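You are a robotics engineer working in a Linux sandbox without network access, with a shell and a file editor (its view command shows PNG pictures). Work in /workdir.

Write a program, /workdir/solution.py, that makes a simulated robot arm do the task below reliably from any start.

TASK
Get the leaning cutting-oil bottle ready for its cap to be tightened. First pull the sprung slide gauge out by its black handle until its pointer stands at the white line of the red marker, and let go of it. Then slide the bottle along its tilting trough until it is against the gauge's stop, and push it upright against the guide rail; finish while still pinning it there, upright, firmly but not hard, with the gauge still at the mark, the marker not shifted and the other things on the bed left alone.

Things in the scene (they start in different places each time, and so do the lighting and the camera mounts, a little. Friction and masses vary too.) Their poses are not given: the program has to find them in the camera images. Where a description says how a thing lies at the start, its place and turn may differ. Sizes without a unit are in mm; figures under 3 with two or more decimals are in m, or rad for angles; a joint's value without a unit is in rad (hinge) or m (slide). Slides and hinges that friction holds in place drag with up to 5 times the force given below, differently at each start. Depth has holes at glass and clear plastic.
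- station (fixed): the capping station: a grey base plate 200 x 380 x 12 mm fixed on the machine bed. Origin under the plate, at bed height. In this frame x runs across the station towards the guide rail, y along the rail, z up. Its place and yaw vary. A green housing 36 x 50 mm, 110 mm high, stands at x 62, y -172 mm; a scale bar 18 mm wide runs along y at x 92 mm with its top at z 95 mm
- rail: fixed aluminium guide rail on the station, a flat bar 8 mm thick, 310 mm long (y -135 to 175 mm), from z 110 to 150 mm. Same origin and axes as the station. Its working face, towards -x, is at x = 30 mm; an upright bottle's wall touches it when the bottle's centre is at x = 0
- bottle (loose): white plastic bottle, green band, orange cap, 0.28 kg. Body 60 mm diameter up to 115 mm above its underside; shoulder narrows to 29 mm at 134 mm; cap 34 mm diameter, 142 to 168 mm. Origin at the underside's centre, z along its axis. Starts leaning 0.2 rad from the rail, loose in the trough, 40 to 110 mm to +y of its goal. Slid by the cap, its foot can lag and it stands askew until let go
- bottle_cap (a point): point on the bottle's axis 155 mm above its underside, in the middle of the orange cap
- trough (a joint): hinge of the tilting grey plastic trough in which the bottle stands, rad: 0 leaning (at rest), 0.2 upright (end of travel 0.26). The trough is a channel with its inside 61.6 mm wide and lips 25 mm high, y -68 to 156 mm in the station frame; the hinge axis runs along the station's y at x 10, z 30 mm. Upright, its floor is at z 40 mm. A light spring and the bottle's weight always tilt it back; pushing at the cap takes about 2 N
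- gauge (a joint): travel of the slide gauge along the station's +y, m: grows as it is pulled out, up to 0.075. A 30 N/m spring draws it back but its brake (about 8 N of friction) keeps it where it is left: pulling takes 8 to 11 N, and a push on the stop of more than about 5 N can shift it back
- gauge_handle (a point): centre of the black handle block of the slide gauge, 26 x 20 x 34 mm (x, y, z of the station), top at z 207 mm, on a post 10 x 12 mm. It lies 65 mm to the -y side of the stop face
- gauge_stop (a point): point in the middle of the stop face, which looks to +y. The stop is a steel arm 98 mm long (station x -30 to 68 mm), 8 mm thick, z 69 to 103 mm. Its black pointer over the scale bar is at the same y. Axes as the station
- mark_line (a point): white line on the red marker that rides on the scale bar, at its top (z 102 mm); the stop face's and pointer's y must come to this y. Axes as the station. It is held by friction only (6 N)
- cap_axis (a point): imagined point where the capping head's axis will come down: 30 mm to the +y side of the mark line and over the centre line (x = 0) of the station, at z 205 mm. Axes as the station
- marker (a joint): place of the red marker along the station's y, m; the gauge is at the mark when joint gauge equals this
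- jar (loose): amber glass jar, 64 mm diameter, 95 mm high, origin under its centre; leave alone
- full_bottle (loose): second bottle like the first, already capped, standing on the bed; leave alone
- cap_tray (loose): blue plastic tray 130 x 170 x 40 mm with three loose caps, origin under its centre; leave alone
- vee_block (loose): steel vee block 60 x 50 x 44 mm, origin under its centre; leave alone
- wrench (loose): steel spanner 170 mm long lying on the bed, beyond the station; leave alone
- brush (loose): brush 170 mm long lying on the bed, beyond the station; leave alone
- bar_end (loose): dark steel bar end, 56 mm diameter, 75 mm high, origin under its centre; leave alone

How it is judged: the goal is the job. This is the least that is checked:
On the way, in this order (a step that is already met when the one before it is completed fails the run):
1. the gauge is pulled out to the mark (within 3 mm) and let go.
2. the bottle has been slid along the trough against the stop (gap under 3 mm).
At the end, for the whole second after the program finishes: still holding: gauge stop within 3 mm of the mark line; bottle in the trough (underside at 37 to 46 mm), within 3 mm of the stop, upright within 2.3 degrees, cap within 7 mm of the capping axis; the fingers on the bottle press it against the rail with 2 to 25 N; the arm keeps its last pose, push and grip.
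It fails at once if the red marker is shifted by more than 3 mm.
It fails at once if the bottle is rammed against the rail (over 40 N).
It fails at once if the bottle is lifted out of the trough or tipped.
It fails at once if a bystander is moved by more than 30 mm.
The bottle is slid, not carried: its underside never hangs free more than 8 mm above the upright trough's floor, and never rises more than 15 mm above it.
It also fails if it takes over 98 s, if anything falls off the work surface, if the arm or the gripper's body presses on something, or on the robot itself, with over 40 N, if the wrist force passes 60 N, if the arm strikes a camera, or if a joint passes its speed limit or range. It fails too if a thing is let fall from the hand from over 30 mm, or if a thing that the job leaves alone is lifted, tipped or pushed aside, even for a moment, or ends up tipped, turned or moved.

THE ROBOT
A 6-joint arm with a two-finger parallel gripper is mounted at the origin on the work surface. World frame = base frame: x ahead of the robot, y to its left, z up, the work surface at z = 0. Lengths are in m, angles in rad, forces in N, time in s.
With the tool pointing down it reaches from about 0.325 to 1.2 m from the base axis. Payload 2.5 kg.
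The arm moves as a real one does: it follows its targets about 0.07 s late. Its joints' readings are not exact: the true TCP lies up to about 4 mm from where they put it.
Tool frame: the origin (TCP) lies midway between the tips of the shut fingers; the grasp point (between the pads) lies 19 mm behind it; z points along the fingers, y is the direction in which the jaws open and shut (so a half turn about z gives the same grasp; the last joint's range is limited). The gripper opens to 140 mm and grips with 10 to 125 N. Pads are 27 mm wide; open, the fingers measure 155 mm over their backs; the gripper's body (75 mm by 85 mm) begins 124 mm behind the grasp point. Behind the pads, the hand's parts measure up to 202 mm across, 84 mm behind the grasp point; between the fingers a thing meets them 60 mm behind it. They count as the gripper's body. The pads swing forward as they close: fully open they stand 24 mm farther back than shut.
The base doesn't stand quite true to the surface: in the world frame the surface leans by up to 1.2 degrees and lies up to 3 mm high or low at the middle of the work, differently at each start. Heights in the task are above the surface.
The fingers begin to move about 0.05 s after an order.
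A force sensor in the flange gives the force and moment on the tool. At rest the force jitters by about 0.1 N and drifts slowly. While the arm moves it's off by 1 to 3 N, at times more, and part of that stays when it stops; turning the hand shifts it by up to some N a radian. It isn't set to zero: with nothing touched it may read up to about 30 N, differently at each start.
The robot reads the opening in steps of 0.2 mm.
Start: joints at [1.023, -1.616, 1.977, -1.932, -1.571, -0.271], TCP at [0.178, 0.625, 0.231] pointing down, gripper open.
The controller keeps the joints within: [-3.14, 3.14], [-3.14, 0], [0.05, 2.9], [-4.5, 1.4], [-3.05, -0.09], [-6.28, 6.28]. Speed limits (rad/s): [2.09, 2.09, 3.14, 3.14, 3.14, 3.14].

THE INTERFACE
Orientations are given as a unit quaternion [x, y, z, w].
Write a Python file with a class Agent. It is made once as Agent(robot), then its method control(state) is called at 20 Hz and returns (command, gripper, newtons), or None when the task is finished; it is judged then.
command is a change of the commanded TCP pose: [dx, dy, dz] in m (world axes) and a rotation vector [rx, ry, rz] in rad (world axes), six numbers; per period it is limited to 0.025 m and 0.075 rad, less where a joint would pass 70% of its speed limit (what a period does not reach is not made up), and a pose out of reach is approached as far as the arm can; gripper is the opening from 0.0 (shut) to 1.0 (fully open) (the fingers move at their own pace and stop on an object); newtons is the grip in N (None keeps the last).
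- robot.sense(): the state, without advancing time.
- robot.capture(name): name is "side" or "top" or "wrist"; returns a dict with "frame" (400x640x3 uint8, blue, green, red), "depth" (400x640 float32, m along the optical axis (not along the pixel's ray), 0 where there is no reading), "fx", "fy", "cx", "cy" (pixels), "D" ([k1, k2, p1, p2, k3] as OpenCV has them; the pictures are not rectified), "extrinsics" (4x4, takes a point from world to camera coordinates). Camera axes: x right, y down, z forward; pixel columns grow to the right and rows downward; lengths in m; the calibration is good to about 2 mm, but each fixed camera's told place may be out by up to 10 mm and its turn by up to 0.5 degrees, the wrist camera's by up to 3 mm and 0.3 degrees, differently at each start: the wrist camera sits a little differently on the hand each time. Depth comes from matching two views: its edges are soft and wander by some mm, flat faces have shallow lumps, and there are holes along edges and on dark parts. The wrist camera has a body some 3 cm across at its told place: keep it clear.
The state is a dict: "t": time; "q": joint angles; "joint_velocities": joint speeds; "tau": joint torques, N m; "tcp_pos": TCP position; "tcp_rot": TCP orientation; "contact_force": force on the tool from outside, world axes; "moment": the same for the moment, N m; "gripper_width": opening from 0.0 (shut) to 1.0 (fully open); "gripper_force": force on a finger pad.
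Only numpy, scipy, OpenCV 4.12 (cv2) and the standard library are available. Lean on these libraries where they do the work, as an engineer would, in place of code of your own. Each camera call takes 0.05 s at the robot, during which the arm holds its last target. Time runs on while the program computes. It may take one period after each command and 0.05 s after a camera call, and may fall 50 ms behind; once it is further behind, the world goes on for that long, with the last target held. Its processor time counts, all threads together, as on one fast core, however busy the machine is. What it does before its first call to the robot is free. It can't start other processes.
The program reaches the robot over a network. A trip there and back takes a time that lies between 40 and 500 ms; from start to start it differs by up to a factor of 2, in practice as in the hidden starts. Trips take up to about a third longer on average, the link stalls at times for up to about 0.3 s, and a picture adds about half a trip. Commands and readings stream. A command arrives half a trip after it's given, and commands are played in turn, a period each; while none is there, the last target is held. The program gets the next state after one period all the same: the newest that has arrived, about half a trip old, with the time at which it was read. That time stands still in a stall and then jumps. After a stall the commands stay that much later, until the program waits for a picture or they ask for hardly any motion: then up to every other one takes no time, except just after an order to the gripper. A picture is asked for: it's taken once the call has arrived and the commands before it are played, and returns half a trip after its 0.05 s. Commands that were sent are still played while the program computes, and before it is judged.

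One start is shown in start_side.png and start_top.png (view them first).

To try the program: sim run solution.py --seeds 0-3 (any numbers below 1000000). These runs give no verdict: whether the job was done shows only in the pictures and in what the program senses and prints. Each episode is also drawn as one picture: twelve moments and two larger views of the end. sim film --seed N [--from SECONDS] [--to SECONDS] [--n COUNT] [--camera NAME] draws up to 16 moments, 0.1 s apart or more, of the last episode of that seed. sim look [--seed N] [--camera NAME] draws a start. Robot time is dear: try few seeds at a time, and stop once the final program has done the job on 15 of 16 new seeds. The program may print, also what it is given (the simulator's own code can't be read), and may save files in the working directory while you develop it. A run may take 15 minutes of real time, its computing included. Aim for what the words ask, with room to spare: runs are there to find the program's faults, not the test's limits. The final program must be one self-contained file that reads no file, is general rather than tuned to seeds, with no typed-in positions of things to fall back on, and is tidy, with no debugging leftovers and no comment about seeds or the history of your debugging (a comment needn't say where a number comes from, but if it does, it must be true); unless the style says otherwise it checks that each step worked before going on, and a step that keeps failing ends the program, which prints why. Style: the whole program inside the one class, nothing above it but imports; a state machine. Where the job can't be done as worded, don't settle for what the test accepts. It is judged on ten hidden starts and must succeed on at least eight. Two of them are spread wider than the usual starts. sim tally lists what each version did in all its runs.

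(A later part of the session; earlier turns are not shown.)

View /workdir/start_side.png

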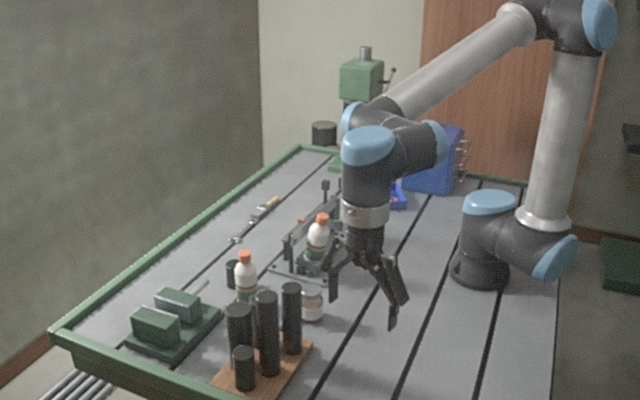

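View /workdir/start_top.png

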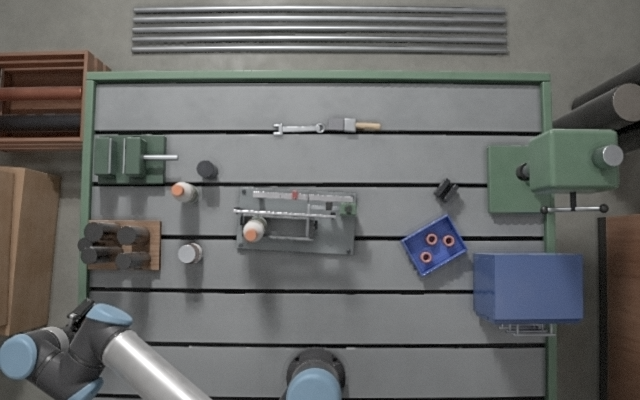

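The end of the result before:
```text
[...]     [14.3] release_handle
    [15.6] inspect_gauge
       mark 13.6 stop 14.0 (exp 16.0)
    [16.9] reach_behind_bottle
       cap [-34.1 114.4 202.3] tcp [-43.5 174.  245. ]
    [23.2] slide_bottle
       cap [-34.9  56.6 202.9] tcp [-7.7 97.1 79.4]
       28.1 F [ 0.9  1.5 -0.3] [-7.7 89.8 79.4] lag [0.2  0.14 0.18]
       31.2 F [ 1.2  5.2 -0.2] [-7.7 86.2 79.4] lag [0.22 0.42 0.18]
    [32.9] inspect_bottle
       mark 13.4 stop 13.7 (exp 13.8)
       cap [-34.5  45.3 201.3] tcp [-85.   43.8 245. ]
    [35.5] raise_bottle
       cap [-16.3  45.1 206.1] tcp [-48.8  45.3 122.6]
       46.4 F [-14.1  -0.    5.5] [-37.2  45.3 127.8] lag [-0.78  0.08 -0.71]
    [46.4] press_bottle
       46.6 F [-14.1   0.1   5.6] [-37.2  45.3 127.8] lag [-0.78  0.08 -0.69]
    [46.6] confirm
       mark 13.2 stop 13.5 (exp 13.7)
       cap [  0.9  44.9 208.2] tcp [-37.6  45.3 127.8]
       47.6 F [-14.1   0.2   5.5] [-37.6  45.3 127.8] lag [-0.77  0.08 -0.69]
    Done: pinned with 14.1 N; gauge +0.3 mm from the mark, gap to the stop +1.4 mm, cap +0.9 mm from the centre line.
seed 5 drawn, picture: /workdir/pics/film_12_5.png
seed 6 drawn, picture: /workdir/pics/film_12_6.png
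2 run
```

```bash
cd /workdir; sim film --seed 6 --from 21 --to 47 --n 12 --camera wrist; sim run solution.py --seeds 100-103
```

```text
picture: /workdir/pics/part_0_6.png
seed 100: ran (51.06 s, 0.16 s of it while the program computed)
  peaks (forces smoothed over 0.04 s; joint_speed as a share of its limit): {'wrist_N': 14.37, 'joint_speed': 0.48}
  printed:
    Done: pinned with 13.3 N; gauge -0.3 mm from the mark, gap to the stop +1.4 mm, cap +0.6 mm from the centre line.
seed 101: ran (48.83 s, 0.15 s of it while the program computed)
  peaks (forces smoothed over 0.04 s; joint_speed as a share of its limit): {'wrist_N': 14.38, 'joint_speed': 0.49}
  printed:
    Done: pinned with 13.7 N; gauge +0.2 mm from the mark, gap to the stop +1.1 mm, cap +0.6 mm from the centre line.
seed 102: ran (50.47 s, 0.14 s of it while the program computed)
  peaks (forces smoothed over 0.04 s; joint_speed as a share of its limit): {'wrist_N': 14.44, 'joint_speed': 0.47}
  printed:
    Done: pinned with 12.9 N; gauge +0.2 mm from the mark, gap to the stop +1.3 mm, cap +0.5 mm from the centre line.
seed 103: ran (50.89 s, 0.15 s of it while the program computed)
  peaks (forces smoothed over 0.04 s; joint_speed as a share of its limit): {'wrist_N': 14.0, 'joint_speed': 0.53}
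  printed:
    Done: pinned with 12.9 N; gauge +0.3 mm from the mark, gap to the stop +0.8 mm, cap +0.3 mm from the centre line.
seed 100 drawn, picture: /workdir/pics/film_16_100.png
seed 101 drawn, picture: /workdir/pics/film_16_101.png
seed 102 drawn, picture: /workdir/pics/film_16_102.png
seed 103 drawn, picture: /workdir/pics/film_16_103.png
4 run
```

View /workdir/pics/part_0_6.png

View /workdir/pics/film_16_100.png

```bash
cd /workdir; cat solution.py
```

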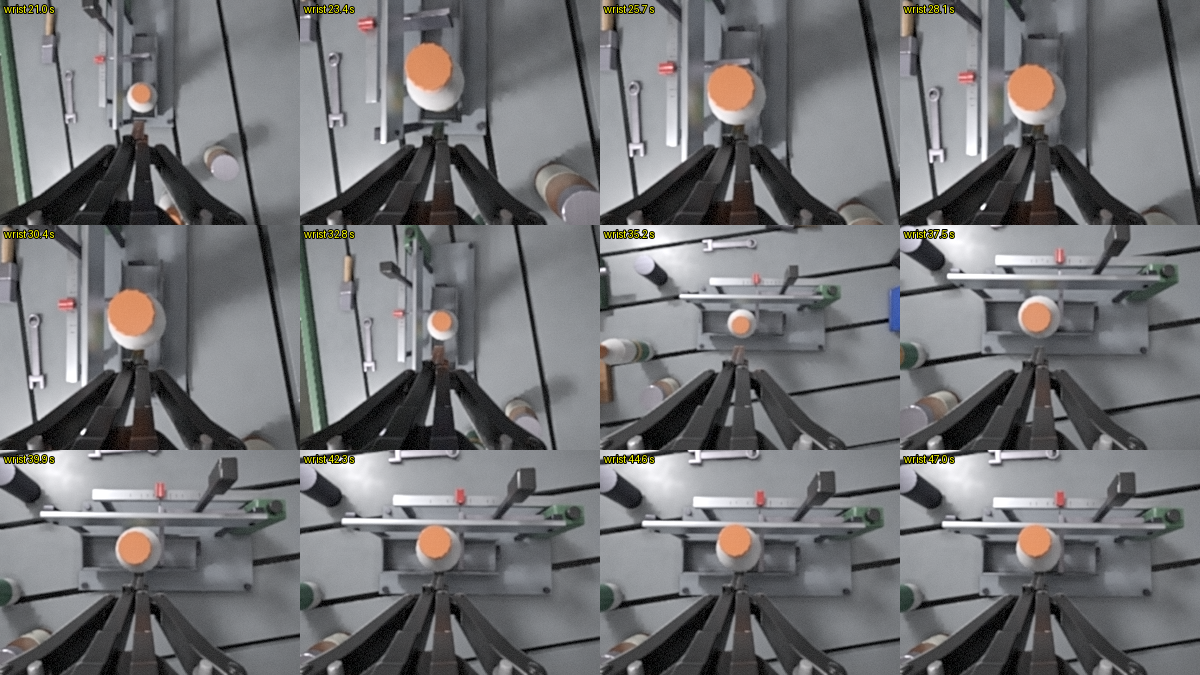

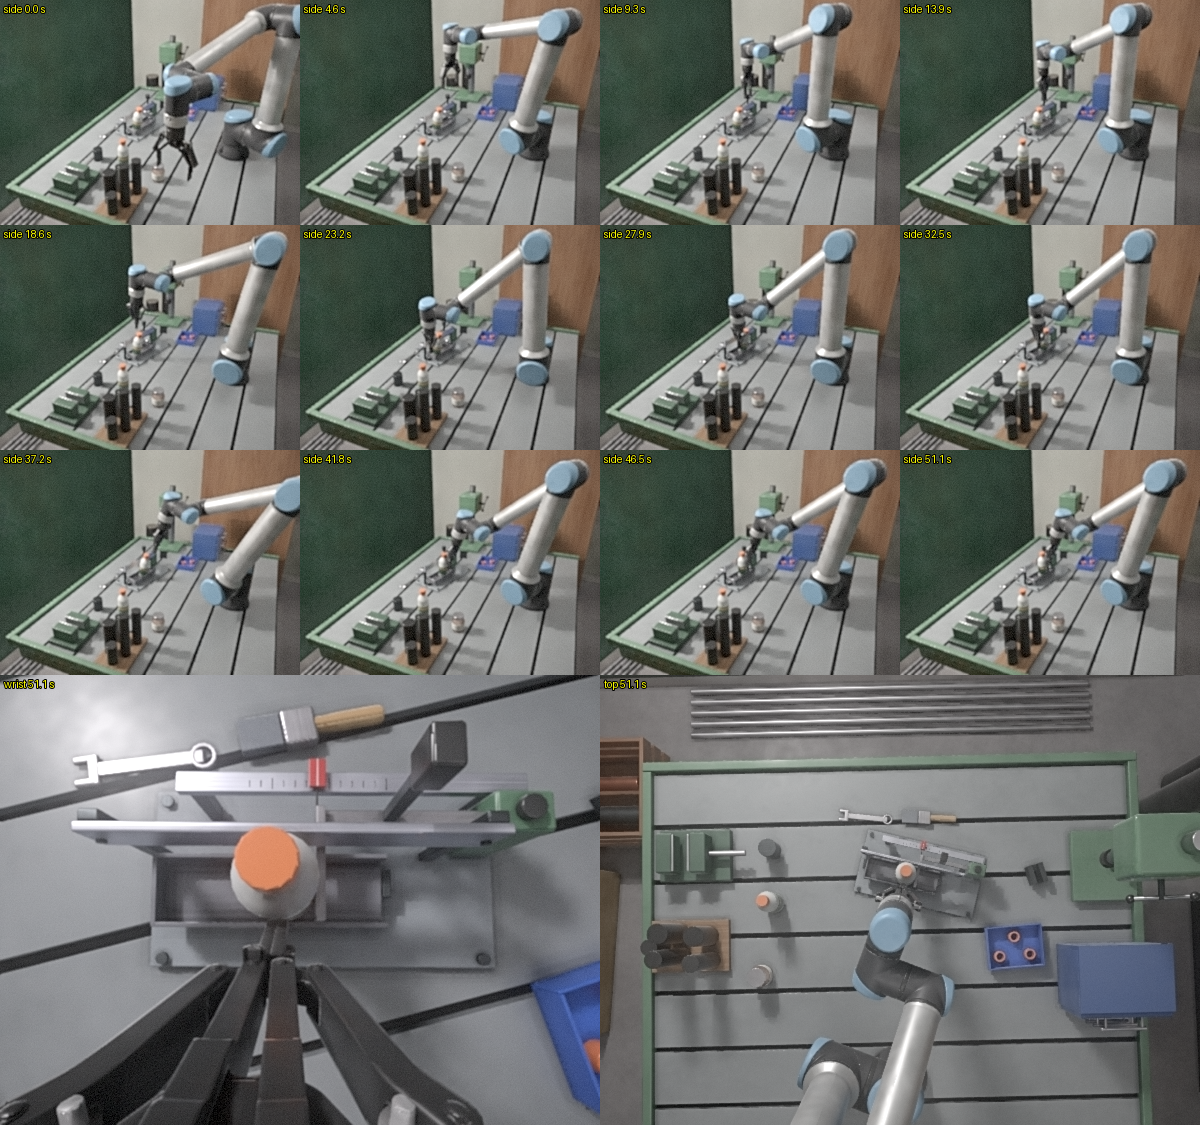

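```text
import cv2
import numpy as np
from scipy import ndimage
from scipy.spatial.transform import Rotation


class Agent:
    """Sets the slide gauge to the mark, slides the bottle to its stop and pins it to the rail.

    A state machine: each state is a generator that yields one motion command per period and
    returns the name of the next state. A state whose check fails raises StepFailed; the hand
    then withdraws and the machine resumes from that state's entry in RETRY_FROM.

    Lengths are in m, and places are in the station's frame unless they are called world.
    """

    class StepFailed(Exception):
        """A step did not have the effect it should have had."""

    PERIOD = 0.05
    TIME_LIMIT = 94.0
    MAX_FAILURES = 3
    RETRY_FROM = {
        "locate_station": "locate_station",
        "survey_station": "survey_station",
        "inspect_gauge": "inspect_gauge",
        "grip_handle": "inspect_gauge",
        "pull_gauge": "inspect_gauge",
        "release_handle": "inspect_gauge",
        "reach_behind_bottle": "inspect_gauge",
        "slide_bottle": "inspect_gauge",
        "inspect_bottle": "inspect_gauge",
        "raise_bottle": "inspect_bottle",
        "press_bottle": "inspect_bottle",
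        "confirm": "inspect_bottle",
    }

    # The station and the bottle.
    RAIL_X, RAIL_TOP = 0.034, 0.150  # The middle of its top edge.
    MARK_Z, POINTER_Z = 0.102, 0.0975
    STOP_TOP, STOP_THICKNESS = 0.103, 0.008
    HANDLE_TOP, HANDLE_WIDTH, HANDLE_TO_STOP = 0.207, 0.020, 0.065
    HINGE = np.array([0.010, 0.0, 0.030])
    FLOOR_Z, LEAN = 0.040, 0.2
    BOTTLE_RADIUS, BOTTLE_HEIGHT = 0.030, 0.168
    OUTLINE = (  # Seen from above, lowest first: x from, x to, y from, y to, height.
        (-0.100, 0.100, -0.190, 0.190, 0.012),  # base plate
        (-0.035, 0.030, -0.068, 0.156, 0.045),  # trough
        (0.083, 0.101, -0.180, 0.120, 0.095),   # scale bar
        (0.044, 0.080, -0.197, -0.147, 0.110),  # housing
        (0.028, 0.040, -0.135, 0.175, 0.150),   # rail
    )

    # The hand and how it is used.
    FULL_OPENING, PAD_HALF_WIDTH = 0.140, 0.0135
    HANDLE_OPENING, HANDLE_GRIP, SHUT_GRIP = 0.050, 80.0, 25.0
    CAMERA_ASIDE = 0.017     # The wrist camera sits this far along the tool's y.
    CLEAR_Z = 0.245          # The fingertips pass over everything on the station at this height.
    SLIDE_HEIGHT = 0.046     # Above the bottle's underside: level with the stop, too low to tip it.
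    PRESS_HEIGHT = 0.090     # Above the bottle's underside: level with the middle of the rail.
    SLIDE_TILT, PRESS_TILT = 0.25, 0.33  # The hand leans back so that only its tips touch.
    PRESS_WAY = np.array([0.92, 0.0, 0.39])  # The bottle's wall rises as the trough tilts up.
    PRESS_FORCE, PRESS_BAND = 14.0, 1.5
    ARM_STIFFNESS = 11e3     # N/m
    CREEP_PER_LAG = 0.00035  # How far the hand creeps on before a touch shows in the readings.
    GAUGE_SET_TOLERANCE, GAUGE_KEPT_TOLERANCE, GAP_TOLERANCE = 0.0012, 0.0020, 0.0023

    def __init__(self, robot):
        self.robot = robot
        self.sensed = robot.sense()
        self.target_pos = np.array(self.sensed["tcp_pos"])
        self.target_rot = Rotation.from_quat(self.sensed["tcp_rot"])
        self.opening, self.grip = self.FULL_OPENING, self.SHUT_GRIP
        self.origin, self.axes = np.zeros(3), Rotation.identity()
        self.camera_shift = np.zeros(3)  # Correction of the wrist camera's place, in tool axes.
        self.force_zero = np.zeros(3)
        self.way_out = None              # While down in the station: how to back off, how to rise.
        self.lag = 15                    # Periods from a command to the reading that shows it done.
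        self.fresh = True                # False while the link stalls and the readings repeat.
        self.handle = self.cap = self.mark_y = self.stop_y = None
        self.failures = dict.fromkeys(self.RETRY_FROM, 0)
        self.state = "locate_station"
        self.activity = self.locate_station()

    def control(self, state):
        self.fresh = state["t"] > self.sensed["t"]
        self.sensed = state
        if state["t"] > self.TIME_LIMIT:
            print(f"Giving up: out of time in {self.state}.")
            return None
        while True:
            try:
                return next(self.activity), self.opening / self.FULL_OPENING, self.grip
            except StopIteration as finished:
                if finished.value is None:
                    return None
                self.state = finished.value
                self.activity = getattr(self, self.state)()
            except self.StepFailed as reason:
                print(f"{self.state} failed: {reason}")
                self.activity = self.recover()

    # ------------------------------------------------------------------ states

    def locate_station(self):
        """Find the station roughly in the top camera's height map and go over it."""
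        self.origin, self.axes = self.match_outline(self.robot.capture("top"))
        travel_z = 0.34
        start = self.to_station(self.target_pos)
        yield from self.move([start[0], start[1], travel_z], speed=0.35)
        yield from self.move([-0.03, 0.0, travel_z], self.hand_down(), speed=0.55)
        return "survey_station"

    def survey_station(self):
        """Fix the station's frame with the wrist camera."""
        yield from self.move([-0.03, 0.0, self.CLEAR_Z + 0.015], self.hand_down())
        yield from self.measure_lag()
        picture = self.robot.capture("wrist")
        self.centre_camera_on_pads(picture)
        self.fit_station(picture)
        self.handle = self.find_handle(self.view(picture))
        return "inspect_gauge"

    def inspect_gauge(self):
        """Read the gauge from straight above, where there is no parallax."""
        self.opening = self.HANDLE_OPENING
        hand_y = self.handle[1] + self.HANDLE_TO_STOP + self.CAMERA_ASIDE
        yield from self.move([0.01, hand_y, self.CLEAR_Z], self.hand_down())
        view = yield from self.look()
        self.handle = self.find_handle(view)
        self.read_gauge(view, self.handle[1] + self.HANDLE_TO_STOP)
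        if abs(self.mark_y - self.stop_y) > self.GAUGE_SET_TOLERANCE:
            return "grip_handle"
        return "reach_behind_bottle"

    def grip_handle(self):
        """Take the handle with the jaws along the slide."""
        # A little to +y, so that the first pad to touch draws the gauge out, not against its end.
        x, y = self.handle[0], self.stop_y - self.HANDLE_TO_STOP + 0.001
        yield from self.descend([x, y, self.HANDLE_TOP - 0.032], lean=0.0, back_off=np.zeros(3))
        self.grip = self.HANDLE_GRIP
        yield from self.set_jaws(0.0)
        if abs(self.jaw_width() - self.HANDLE_WIDTH) > 0.006:
            raise self.StepFailed(f"the jaws closed to {self.jaw_width() * 1e3:.0f} mm, not on the handle")
        return "pull_gauge"

    def pull_gauge(self):
        """Move the handle by the pointer's distance from the mark until none is left."""
        error = self.mark_y - self.stop_y - 0.002  # Stop short, to come at the mark from one side.
        for _ in range(6):
            yield from self.move(self.here() + [0.0, error, 0.0], speed=0.03, guard=52.0)
            view = yield from self.look()
            self.read_gauge(view, self.stop_y + error)
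            error = self.mark_y - self.stop_y
            if -0.0009 < error < 0.0005:
                return "release_handle"
        raise self.StepFailed(f"the pointer stays {error * 1e3:.1f} mm from the mark")

    def release_handle(self):
        """Let go; the inspection that follows shows whether the gauge stayed."""
        self.handle[1] = self.stop_y - self.HANDLE_TO_STOP
        yield from self.withdraw()
        return "inspect_gauge"

    def reach_behind_bottle(self):
        """Lower the shut fingers into the trough on the bottle's +y side."""
        self.opening = 0.0
        yield from self.move([-0.045, self.stop_y + 0.160, self.CLEAR_Z], self.hand_sliding())
        view = yield from self.look()
        self.follow_mark(view)
        self.cap = self.find_cap(view, self.LEAN)
        yield from self.descend(self.slide_place(self.cap[1] + 0.012), self.LEAN, back_off=[0.0, 0.010, 0.0])
        return "slide_bottle"

    def slide_bottle(self):
        """Push the bottle nearly to the stop by sight, and the rest of the way by touch."""
        near_y = min(self.stop_y + self.BOTTLE_RADIUS + 0.010, self.cap[1] + 0.004)
        yield from self.move(self.slide_place(near_y), speed=0.04, guard=9.0)
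        view = yield from self.look()
        self.follow_mark(view)
        gap = self.find_cap(view, self.LEAN)[1] - self.BOTTLE_RADIUS - self.stop_y
        if gap > 0.024:
            raise self.StepFailed(f"the bottle stayed behind, {gap * 1e3:.0f} mm from the stop")
        yield from self.move(self.here() - [0.0, max(gap - 0.0055, 0.0), 0.0], speed=0.015, guard=9.0)
        yield from self.settle()
        drag = max((yield from self.push_force())[1], 1.5)
        yield from self.creep(np.array([0.0, -1.0, 0.0]), drag + 1.7, reach=0.016, what="stop")
        yield from self.withdraw()
        return "inspect_bottle"

    def inspect_bottle(self):
        """Check that the bottle is at the stop and the stop is still at the mark."""
        yield from self.move([-0.085, self.stop_y + self.BOTTLE_RADIUS, self.CLEAR_Z], self.hand_pressing())
        view = yield from self.look()
        self.check_line_up(view, self.LEAN)
        return "raise_bottle"

    def raise_bottle(self):
        """Follow the trough's arc with the fingertips until the bottle is nearly upright."""
        start = self.press_place(self.LEAN) - [0.010, 0.0, 0.0]
        yield from self.descend(start, self.LEAN, back_off=start - self.press_place(0.0))
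        yield from self.move(self.press_place(self.LEAN), speed=0.03, guard=12.0)
        yield from self.move(self.press_place(0.07), speed=0.02, guard=12.0)
        view = yield from self.look()
        lean = -self.find_cap(view, 0.07)[0] / (self.FLOOR_Z + self.BOTTLE_HEIGHT - self.HINGE[2])
        if lean > 0.16:
            raise self.StepFailed(f"the bottle still leans by {lean:.2f} rad")
        rest = self.press_place(min(0.025, lean)) - self.press_place(lean)
        yield from self.move(self.here() + rest, speed=0.01, guard=12.0)
        yield from self.creep(self.PRESS_WAY, 8.0, reach=0.012, what="rail")
        return "press_bottle"

    def press_bottle(self):
        """Trim the push on the rail until it is firm but not hard."""
        for _ in range(10):
            push = -(yield from self.push_force())[0]
            error = self.PRESS_FORCE - push
            if abs(error) < self.PRESS_BAND:
                return "confirm"
            step = np.clip(error / self.ARM_STIFFNESS, -0.0005, 0.0005)
            yield self.command(self.axes.apply(self.PRESS_WAY * step))
            yield from self.settle()
        raise self.StepFailed(f"the push stays at {push:.1f} N")

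    def confirm(self):
        """Check the whole result, and finish with the bottle still pinned."""
        view = yield from self.look()
        error, gap = self.check_line_up(view, 0.0)
        if abs(self.cap[0]) > 0.005:
            raise self.StepFailed(f"the cap is {self.cap[0] * 1e3:.1f} mm off the centre line")
        push = -(yield from self.push_force())[0]
        if abs(push - self.PRESS_FORCE) > 3 * self.PRESS_BAND:
            return "press_bottle"
        print(f"Done: pinned with {push:.1f} N; gauge {error * 1e3:+.1f} mm from the mark, "
              f"gap to the stop {gap * 1e3:+.1f} mm, cap {self.cap[0] * 1e3:+.1f} mm from the centre line.")
        return None

    def recover(self):
        """Back out after a failed step, then try again or give up."""
        self.failures[self.state] += 1
        yield from self.withdraw()
        if self.failures[self.state] >= self.MAX_FAILURES:
            print(f"Giving up: {self.state} failed {self.MAX_FAILURES} times.")
            return None
        return self.RETRY_FROM[self.state]

    def check_line_up(self, view, lean):
        """The gauge's distance from the mark and the bottle's from the stop; fails if too large."""
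        self.read_gauge(view, self.stop_y)
        self.cap = self.find_cap(view, lean)
        error = self.stop_y - self.mark_y
        gap = self.cap[1] - self.BOTTLE_RADIUS - self.stop_y
        if abs(error) > self.GAUGE_KEPT_TOLERANCE:
            raise self.StepFailed(f"the gauge is {error * 1e3:.1f} mm off the mark")
        if gap > self.GAP_TOLERANCE:
            raise self.StepFailed(f"the bottle is {gap * 1e3:.1f} mm from the stop")
        return error, gap

    # ---------------------------------------------------------------- geometry

    def to_station(self, world):
        return self.axes.inv().apply(world - self.origin)

    def to_world(self, place):
        return self.axes.apply(place) + self.origin

    def here(self):
        """The commanded place of the TCP."""
        return self.to_station(self.target_pos)

    @staticmethod
    def bottle_axis(lean):
        return np.array([-np.sin(lean), 0.0, np.cos(lean)])

    def overhead(self, place, lean):
        """The point at the clear height above a place, along a line leaning this much."""
        return place + self.bottle_axis(lean) * (self.CLEAR_Z - place[2]) / np.cos(lean)

    @staticmethod
    def hand_down():
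        """Pointing down, jaws along the rail, camera on the scale bar's side."""
        return Rotation.from_euler("x", np.pi)

    def hand_sliding(self):
        """The side of the fingers faces the stop; the hand leans sideways as the bottle does."""
        return Rotation.from_euler("YZY", [-self.LEAN, -np.pi / 2, -self.SLIDE_TILT]) * self.hand_down()

    def hand_pressing(self):
        """The side of the fingers faces the rail."""
        return Rotation.from_euler("y", -self.PRESS_TILT) * self.hand_down()

    def slide_place(self, bottle_y):
        """Where the TCP is when the fingertips touch the +y side of a bottle at bottle_y."""
        contact = self.cap - self.bottle_axis(self.LEAN) * (self.BOTTLE_HEIGHT - self.SLIDE_HEIGHT)
        contact[1] = bottle_y + self.BOTTLE_RADIUS
        return contact - self.hand_sliding().apply([self.PAD_HALF_WIDTH, 0.0, 0.0])

    def press_place(self, lean):
        """Where the TCP is when the fingertips touch the -x side of the bottle at this lean."""
        upright = np.array([-self.BOTTLE_RADIUS, self.cap[1], self.FLOOR_Z + self.PRESS_HEIGHT])
        contact = self.HINGE + Rotation.from_euler("y", -lean).apply(upright - self.HINGE)
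        return contact - self.hand_pressing().apply([self.PAD_HALF_WIDTH, 0.0, 0.0])

    # -------------------------------------------------------- motion and touch

    def move(self, place, hand=None, speed=0.30, guard=None):
        """Move smoothly along a line; fail if the force changes by more than guard newtons."""
        shift = self.to_world(place) - self.target_pos
        turn = np.zeros(3) if hand is None else (self.axes * hand * self.target_rot.inv()).as_rotvec()
        distance, angle = np.linalg.norm(shift), np.linalg.norm(turn)
        duration = max(distance / min(speed, 0.45), angle / 1.2, 2.0 * np.sqrt(distance / 1.5)) * np.pi / 2
        phase = np.linspace(0.0, np.pi, int(duration / self.PERIOD) + 2)
        for share in -np.diff(np.cos(phase)) / 2:
            force = np.linalg.norm(self.sensed["contact_force"] - self.force_zero)
            if guard is not None and force > guard:
                raise self.StepFailed(f"the hand met {force:.0f} N")
            yield self.command(share * shift, share * turn)

    def command(self, shift=(0.0, 0.0, 0.0), turn=(0.0, 0.0, 0.0)):
        self.target_pos = self.target_pos + shift
        self.target_rot = Rotation.from_rotvec(turn) * self.target_rot
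        return np.concatenate([shift, turn])

    def miss(self):
        return np.linalg.norm(self.sensed["tcp_pos"] - self.target_pos)

    def settle(self):
        """Wait until the readings show the arm at its target or, under load, standing still."""
        readings = 0
        while True:
            before = self.sensed["tcp_pos"]
            yield self.command()
            if self.fresh:
                readings += 1
                still = np.linalg.norm(self.sensed["tcp_pos"] - before) < 0.00004
                if (still and (self.miss() < 0.0001 or readings > self.lag)) or readings > 60:
                    return

    def measure_lag(self):
        """Count the readings until a small step in free air shows in them."""
        yield from self.settle()
        counts = []
        for step in (0.001, -0.001):
            yield self.command([0.0, 0.0, step])
            count = 1
            while self.miss() > 0.0002 and count < 25:
                yield self.command()
                count += self.fresh
            counts.append(count)
        self.lag = max(counts)
        yield from self.settle()

    def descend(self, place, lean, back_off):
        """Come down to a place along a line leaning this much, and zero the force there."""
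        yield from self.move(self.overhead(place, lean))
        self.force_zero = self.sensed["contact_force"]
        self.way_out = back_off, lean
        yield from self.move(place, speed=0.12, guard=12.0)
        yield from self.settle()
        rest = yield from self.mean_force()
        if np.linalg.norm(rest - self.force_zero) > 8.0:
            raise self.StepFailed("the fingers came down on something")
        self.force_zero = rest

    def creep(self, direction, force, reach, what):
        """Advance slowly until the hand, at rest again, is held back by this force."""
        way = self.axes.apply(direction)
        step = self.CREEP_PER_LAG / self.lag
        travelled, recent = 0.0, []
        while travelled < reach:
            advance = step if self.fresh else 0.0
            travelled += advance
            yield self.command(way * advance)
            recent = recent[-1:] + [(self.force_zero - self.sensed["contact_force"]) @ way]
            if min(recent) > force:
                yield from self.settle()
                if -(yield from self.push_force()) @ direction > force:
                    return
        raise self.StepFailed(f"the {what} was not felt")

    def jaw_width(self):
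        return self.sensed["gripper_width"] * self.FULL_OPENING

    def set_jaws(self, opening):
        """Order an opening and wait until the fingers reach it or stand still on something."""
        self.opening = opening
        widths = [self.jaw_width()]
        for _ in range(60):
            yield self.command()
            widths.append(self.jaw_width())
            stalled = np.ptp(widths[-8:]) < 0.0003 and abs(widths[-1] - widths[0]) > 0.005
            if stalled or abs(widths[-1] - opening) < 0.002:
                return

    def withdraw(self):
        """Let go of whatever is held or pushed, and rise clear of the station."""
        if self.way_out is None:
            return
        (back_off, lean), self.way_out = self.way_out, None
        if self.grip == self.HANDLE_GRIP:
            self.grip = self.SHUT_GRIP
            yield from self.set_jaws(self.HANDLE_OPENING)
        yield from self.move(self.here() + back_off, speed=0.03)
        yield from self.move(self.overhead(self.here(), lean))

    def mean_force(self):
        readings = []
        for _ in range(4):
            yield self.command()
            readings.append(self.sensed["contact_force"])
        return np.mean(readings, axis=0)

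    def push_force(self):
        """The force on the hand since it was last zeroed, in the station's axes."""
        return self.axes.inv().apply((yield from self.mean_force()) - self.force_zero)

    # ------------------------------------------------------------------ vision

    @staticmethod
    def intrinsics(picture):
        matrix = np.array([[picture["fx"], 0, picture["cx"]], [0, picture["fy"], picture["cy"]], [0, 0, 1]])
        return matrix, np.asarray(picture["D"], float)

    def world_cloud(self, picture, mask=True):
        """World points of the pixels that have depth (and lie in the mask)."""
        rows, columns = np.nonzero((picture["depth"] > 0) & mask)
        pixels = np.column_stack([columns, rows]).astype(np.float32)
        rays = cv2.undistortPoints(pixels[:, None], *self.intrinsics(picture))[:, 0]
        points = np.column_stack([rays, np.ones(len(rays))]) * picture["depth"][rows, columns, None]
        pose = np.linalg.inv(picture["extrinsics"])
        return points @ pose[:3, :3].T + pose[:3, 3] + self.target_rot.apply(self.camera_shift)

    def view(self, picture):
        return {"picture": picture, "points": self.to_station(self.world_cloud(picture))}

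    def look(self):
        """Take a wrist picture at rest, and shift the station's frame to the rail seen in it.

        This takes out the part of the arm's position error that changes with its pose.
        """
        yield from self.settle()
        for _ in range(4):  # The last of the motion would blur the picture.
            yield self.command()
        view = self.view(self.robot.capture("wrist"))
        shift = np.array([np.median(self.rail_top(view["points"], 0.012)[:, 0]) - self.RAIL_X, 0.0, 0.0])
        self.origin = self.to_world(shift)
        view["points"] -= shift
        return view

    def within(self, points, low, high, name, at_least=40):
        chosen = points[np.all((points > low) & (points < high), axis=1)]
        if len(chosen) < at_least:
            raise self.StepFailed(f"the {name} is not in sight")
        return chosen

    def rail_top(self, points, slack):
        return self.within(points, [self.RAIL_X - slack, -0.08, self.RAIL_TOP - 0.004],
                           [self.RAIL_X + slack, 0.14, self.RAIL_TOP + 0.006], "rail")

    def match_outline(self, picture):
        """World origin and axes at which the station's outline best fits the height map."""
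        cell, corner, half = 0.004, np.array([0.1, -0.7]), 50
        points = self.world_cloud(picture)
        heights = np.zeros((250, 350), np.float32)
        cells = np.round((points[:, :2] - corner) / cell).astype(int)
        inside = np.all((cells >= 0) & (cells < heights.shape), axis=1)
        np.maximum.at(heights, tuple(cells[inside].T), np.clip(points[inside, 2], 0, 0.16).astype(np.float32))
        u, v = np.mgrid[-half:half + 1, -half:half + 1] * cell
        matches = []
        for yaw in np.arange(-1.2, 1.2, 0.035):
            x, y = np.cos(yaw) * u + np.sin(yaw) * v, np.cos(yaw) * v - np.sin(yaw) * u
            template = np.zeros(u.shape, np.float32)
            for x0, x1, y0, y1, top in self.OUTLINE:
                template[(x > x0) & (x < x1) & (y > y0) & (y < y1)] = top
            _, score, _, (column, row) = cv2.minMaxLoc(cv2.matchTemplate(heights, template, cv2.TM_CCOEFF_NORMED))
            matches.append((score, yaw, row, column))
        score, yaw, row, column = max(matches)
        if score < 0.45:
            raise self.StepFailed("the top camera does not show the station")
        return np.append(corner + (np.array([row, column]) + half) * cell, 0.0), Rotation.from_euler("z", yaw)

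    def centre_camera_on_pads(self, picture):
        """Correct the wrist camera's place so that the open pads lie evenly about the TCP."""
        points = self.target_rot.inv().apply(self.world_cloud(picture) - self.target_pos)
        left = self.within(points, [-0.008, 0.055, -0.075], [0.008, 0.085, -0.035], "left pad")
        right = self.within(points, [-0.008, -0.085, -0.075], [0.008, -0.055, -0.035], "right pad")
        self.camera_shift[1] -= (np.median(left[:, 1]) + np.median(right[:, 1])) / 2

    @staticmethod
    def trimmed_fit(inputs, values, limits):
        """Linear least squares (slopes, then offset), dropping outliers at each limit in turn."""
        design = np.column_stack([inputs, np.ones(len(values))])
        fit = np.linalg.lstsq(design, values, rcond=None)[0]
        for limit in limits:
            keep = np.abs(design @ fit - values) < limit
            fit = np.linalg.lstsq(design[keep], values[keep], rcond=None)[0]
        return fit

    def fit_station(self, picture):
        """Level the station's frame on the bed, then line it up with the rail."""
        world = self.world_cloud(picture)
        bed = self.within(self.to_station(world[::5]), [-0.3, -0.4, -0.025], [0.3, 0.4, 0.025], "bed")
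        bed = bed[(np.abs(bed[:, 0]) > 0.125) | (np.abs(bed[:, 1]) > 0.215)]
        slope_x, slope_y, height = self.trimmed_fit(bed[:, :2], bed[:, 2], (0.008, 0.004, 0.003))
        self.origin = self.to_world([0.0, 0.0, height])
        self.axes = self.axes * Rotation.from_rotvec([slope_y, -slope_x, 0.0])
        for slack in (0.030, 0.010):
            rail = self.rail_top(self.to_station(world), slack)
            slope, offset = self.trimmed_fit(rail[:, 1], rail[:, 0], (0.010, 0.006))
            self.origin = self.to_world([offset - self.RAIL_X, 0.0, 0.0])
            self.axes = self.axes * Rotation.from_euler("z", -np.arctan(slope))

    def find_handle(self, view):
        """Centre of the handle's top."""
        top = self.within(view["points"], [0.035, -0.16, self.HANDLE_TOP - 0.004],
                          [0.090, 0.0, self.HANDLE_TOP + 0.008], "handle")
        return np.percentile(top, [5, 95], axis=0).mean(axis=0)

    def find_cap(self, view, lean):
        """Centre of the top of the cap of a bottle that leans by about this much."""
        hue, saturation, value = cv2.split(cv2.cvtColor(view["picture"]["frame"], cv2.COLOR_BGR2HSV))
        orange = ndimage.binary_opening((hue > 3) & (hue < 24) & (saturation > 80) & (value > 90), iterations=2)
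        labels, _ = ndimage.label(orange)
        sizes = np.bincount(labels[view["picture"]["depth"] > 0], minlength=1)
        for label in np.argsort(-sizes[1:]) + 1:
            if sizes[label] < 100:
                break
            cap = self.to_station(self.world_cloud(view["picture"], labels == label))
            middle = np.median(cap, axis=0)
            if np.all((middle > [-0.06, -0.06, 0.185]) & (middle < [0.02, 0.16, 0.218])):
                along = cap @ self.bottle_axis(lean)
                top = cap[np.abs(along - np.percentile(along, 75)) < 0.003]
                return np.percentile(top, [3, 97], axis=0).mean(axis=0)
        raise self.StepFailed("the cap is not in sight")

    def strip(self, view, xs, ys, z):
        """The picture resampled on a level grid at height z: rows are xs and columns are ys."""
        picture = view["picture"]
        grid = np.stack(np.meshgrid(xs, ys, [z], indexing="ij"), axis=-1).reshape(-1, 3)
        world = self.to_world(grid) - self.target_rot.apply(self.camera_shift)
        extrinsics = np.asarray(picture["extrinsics"])
        pixels, _ = cv2.projectPoints(world @ extrinsics[:3, :3].T + extrinsics[:3, 3],
                                      np.zeros(3), np.zeros(3), *self.intrinsics(picture))
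        pixels = pixels.reshape(len(xs), len(ys), 2).astype(np.float32)
        return cv2.remap(picture["frame"], pixels, None, cv2.INTER_CUBIC).astype(float)

    def find_mark(self, view):
        """The y of the white line: the bright peak in the red marker, or else the marker's middle."""
        step = 0.0002
        ys = np.arange(-0.08, 0.08, step)
        _, green, red = self.strip(view, np.arange(0.091, 0.104, 0.001), ys, self.MARK_Z).mean(axis=0).T
        redness = ndimage.uniform_filter1d(red - green, int(0.014 / step))
        if redness.max() < 15.0:
            raise self.StepFailed("the marker is not in sight")
        middle_y = ys[redness.argmax()]
        peak = ndimage.white_tophat(ndimage.gaussian_filter1d(green, 0.0006 / step), int(0.006 / step))
        peak[np.abs(ys - middle_y) > 0.004] = 0.0
        return ys[peak.argmax()] if peak.max() > 5.0 else middle_y

    def find_stop(self, view, expected_y):
        """The y of the stop face: roughly from the stop's top, finely from its pointer.

        The pointer is a thin dark line between the stop's end and the scale bar. In deep
        shadow it may not show, and then the rough value stands.
        """
        top = self.within(view["points"], [0.044, expected_y - 0.020, self.STOP_TOP - 0.007],
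                          [0.068, expected_y + 0.012, self.STOP_TOP + 0.005], "stop", at_least=15)
        rough_y = np.median(top[:, 1]) + self.STOP_THICKNESS / 2
        step, width = 0.0002, 0.0009
        ys = rough_y + np.arange(-0.010, 0.010, step)
        grey = self.strip(view, np.arange(0.072, 0.082, 0.0005), ys, self.POINTER_Z).mean(axis=(0, 2))
        valley = ndimage.gaussian_filter1d(np.log1p(grey), width / step, order=2, truncate=6) * (width / step) ** 2
        valley[np.abs(ys - rough_y) > 0.003] = 0.0
        return ys[valley.argmax()] if valley.max() > 0.025 else rough_y

    def read_gauge(self, view, expected_y):
        self.mark_y = self.find_mark(view)
        self.stop_y = self.find_stop(view, expected_y)

    def follow_mark(self, view):
        """Carry the stop's place over to a view with the hand turned, whose errors differ."""
        shift = self.find_mark(view) - self.mark_y
        self.mark_y += shift
        self.stop_y += shift
```

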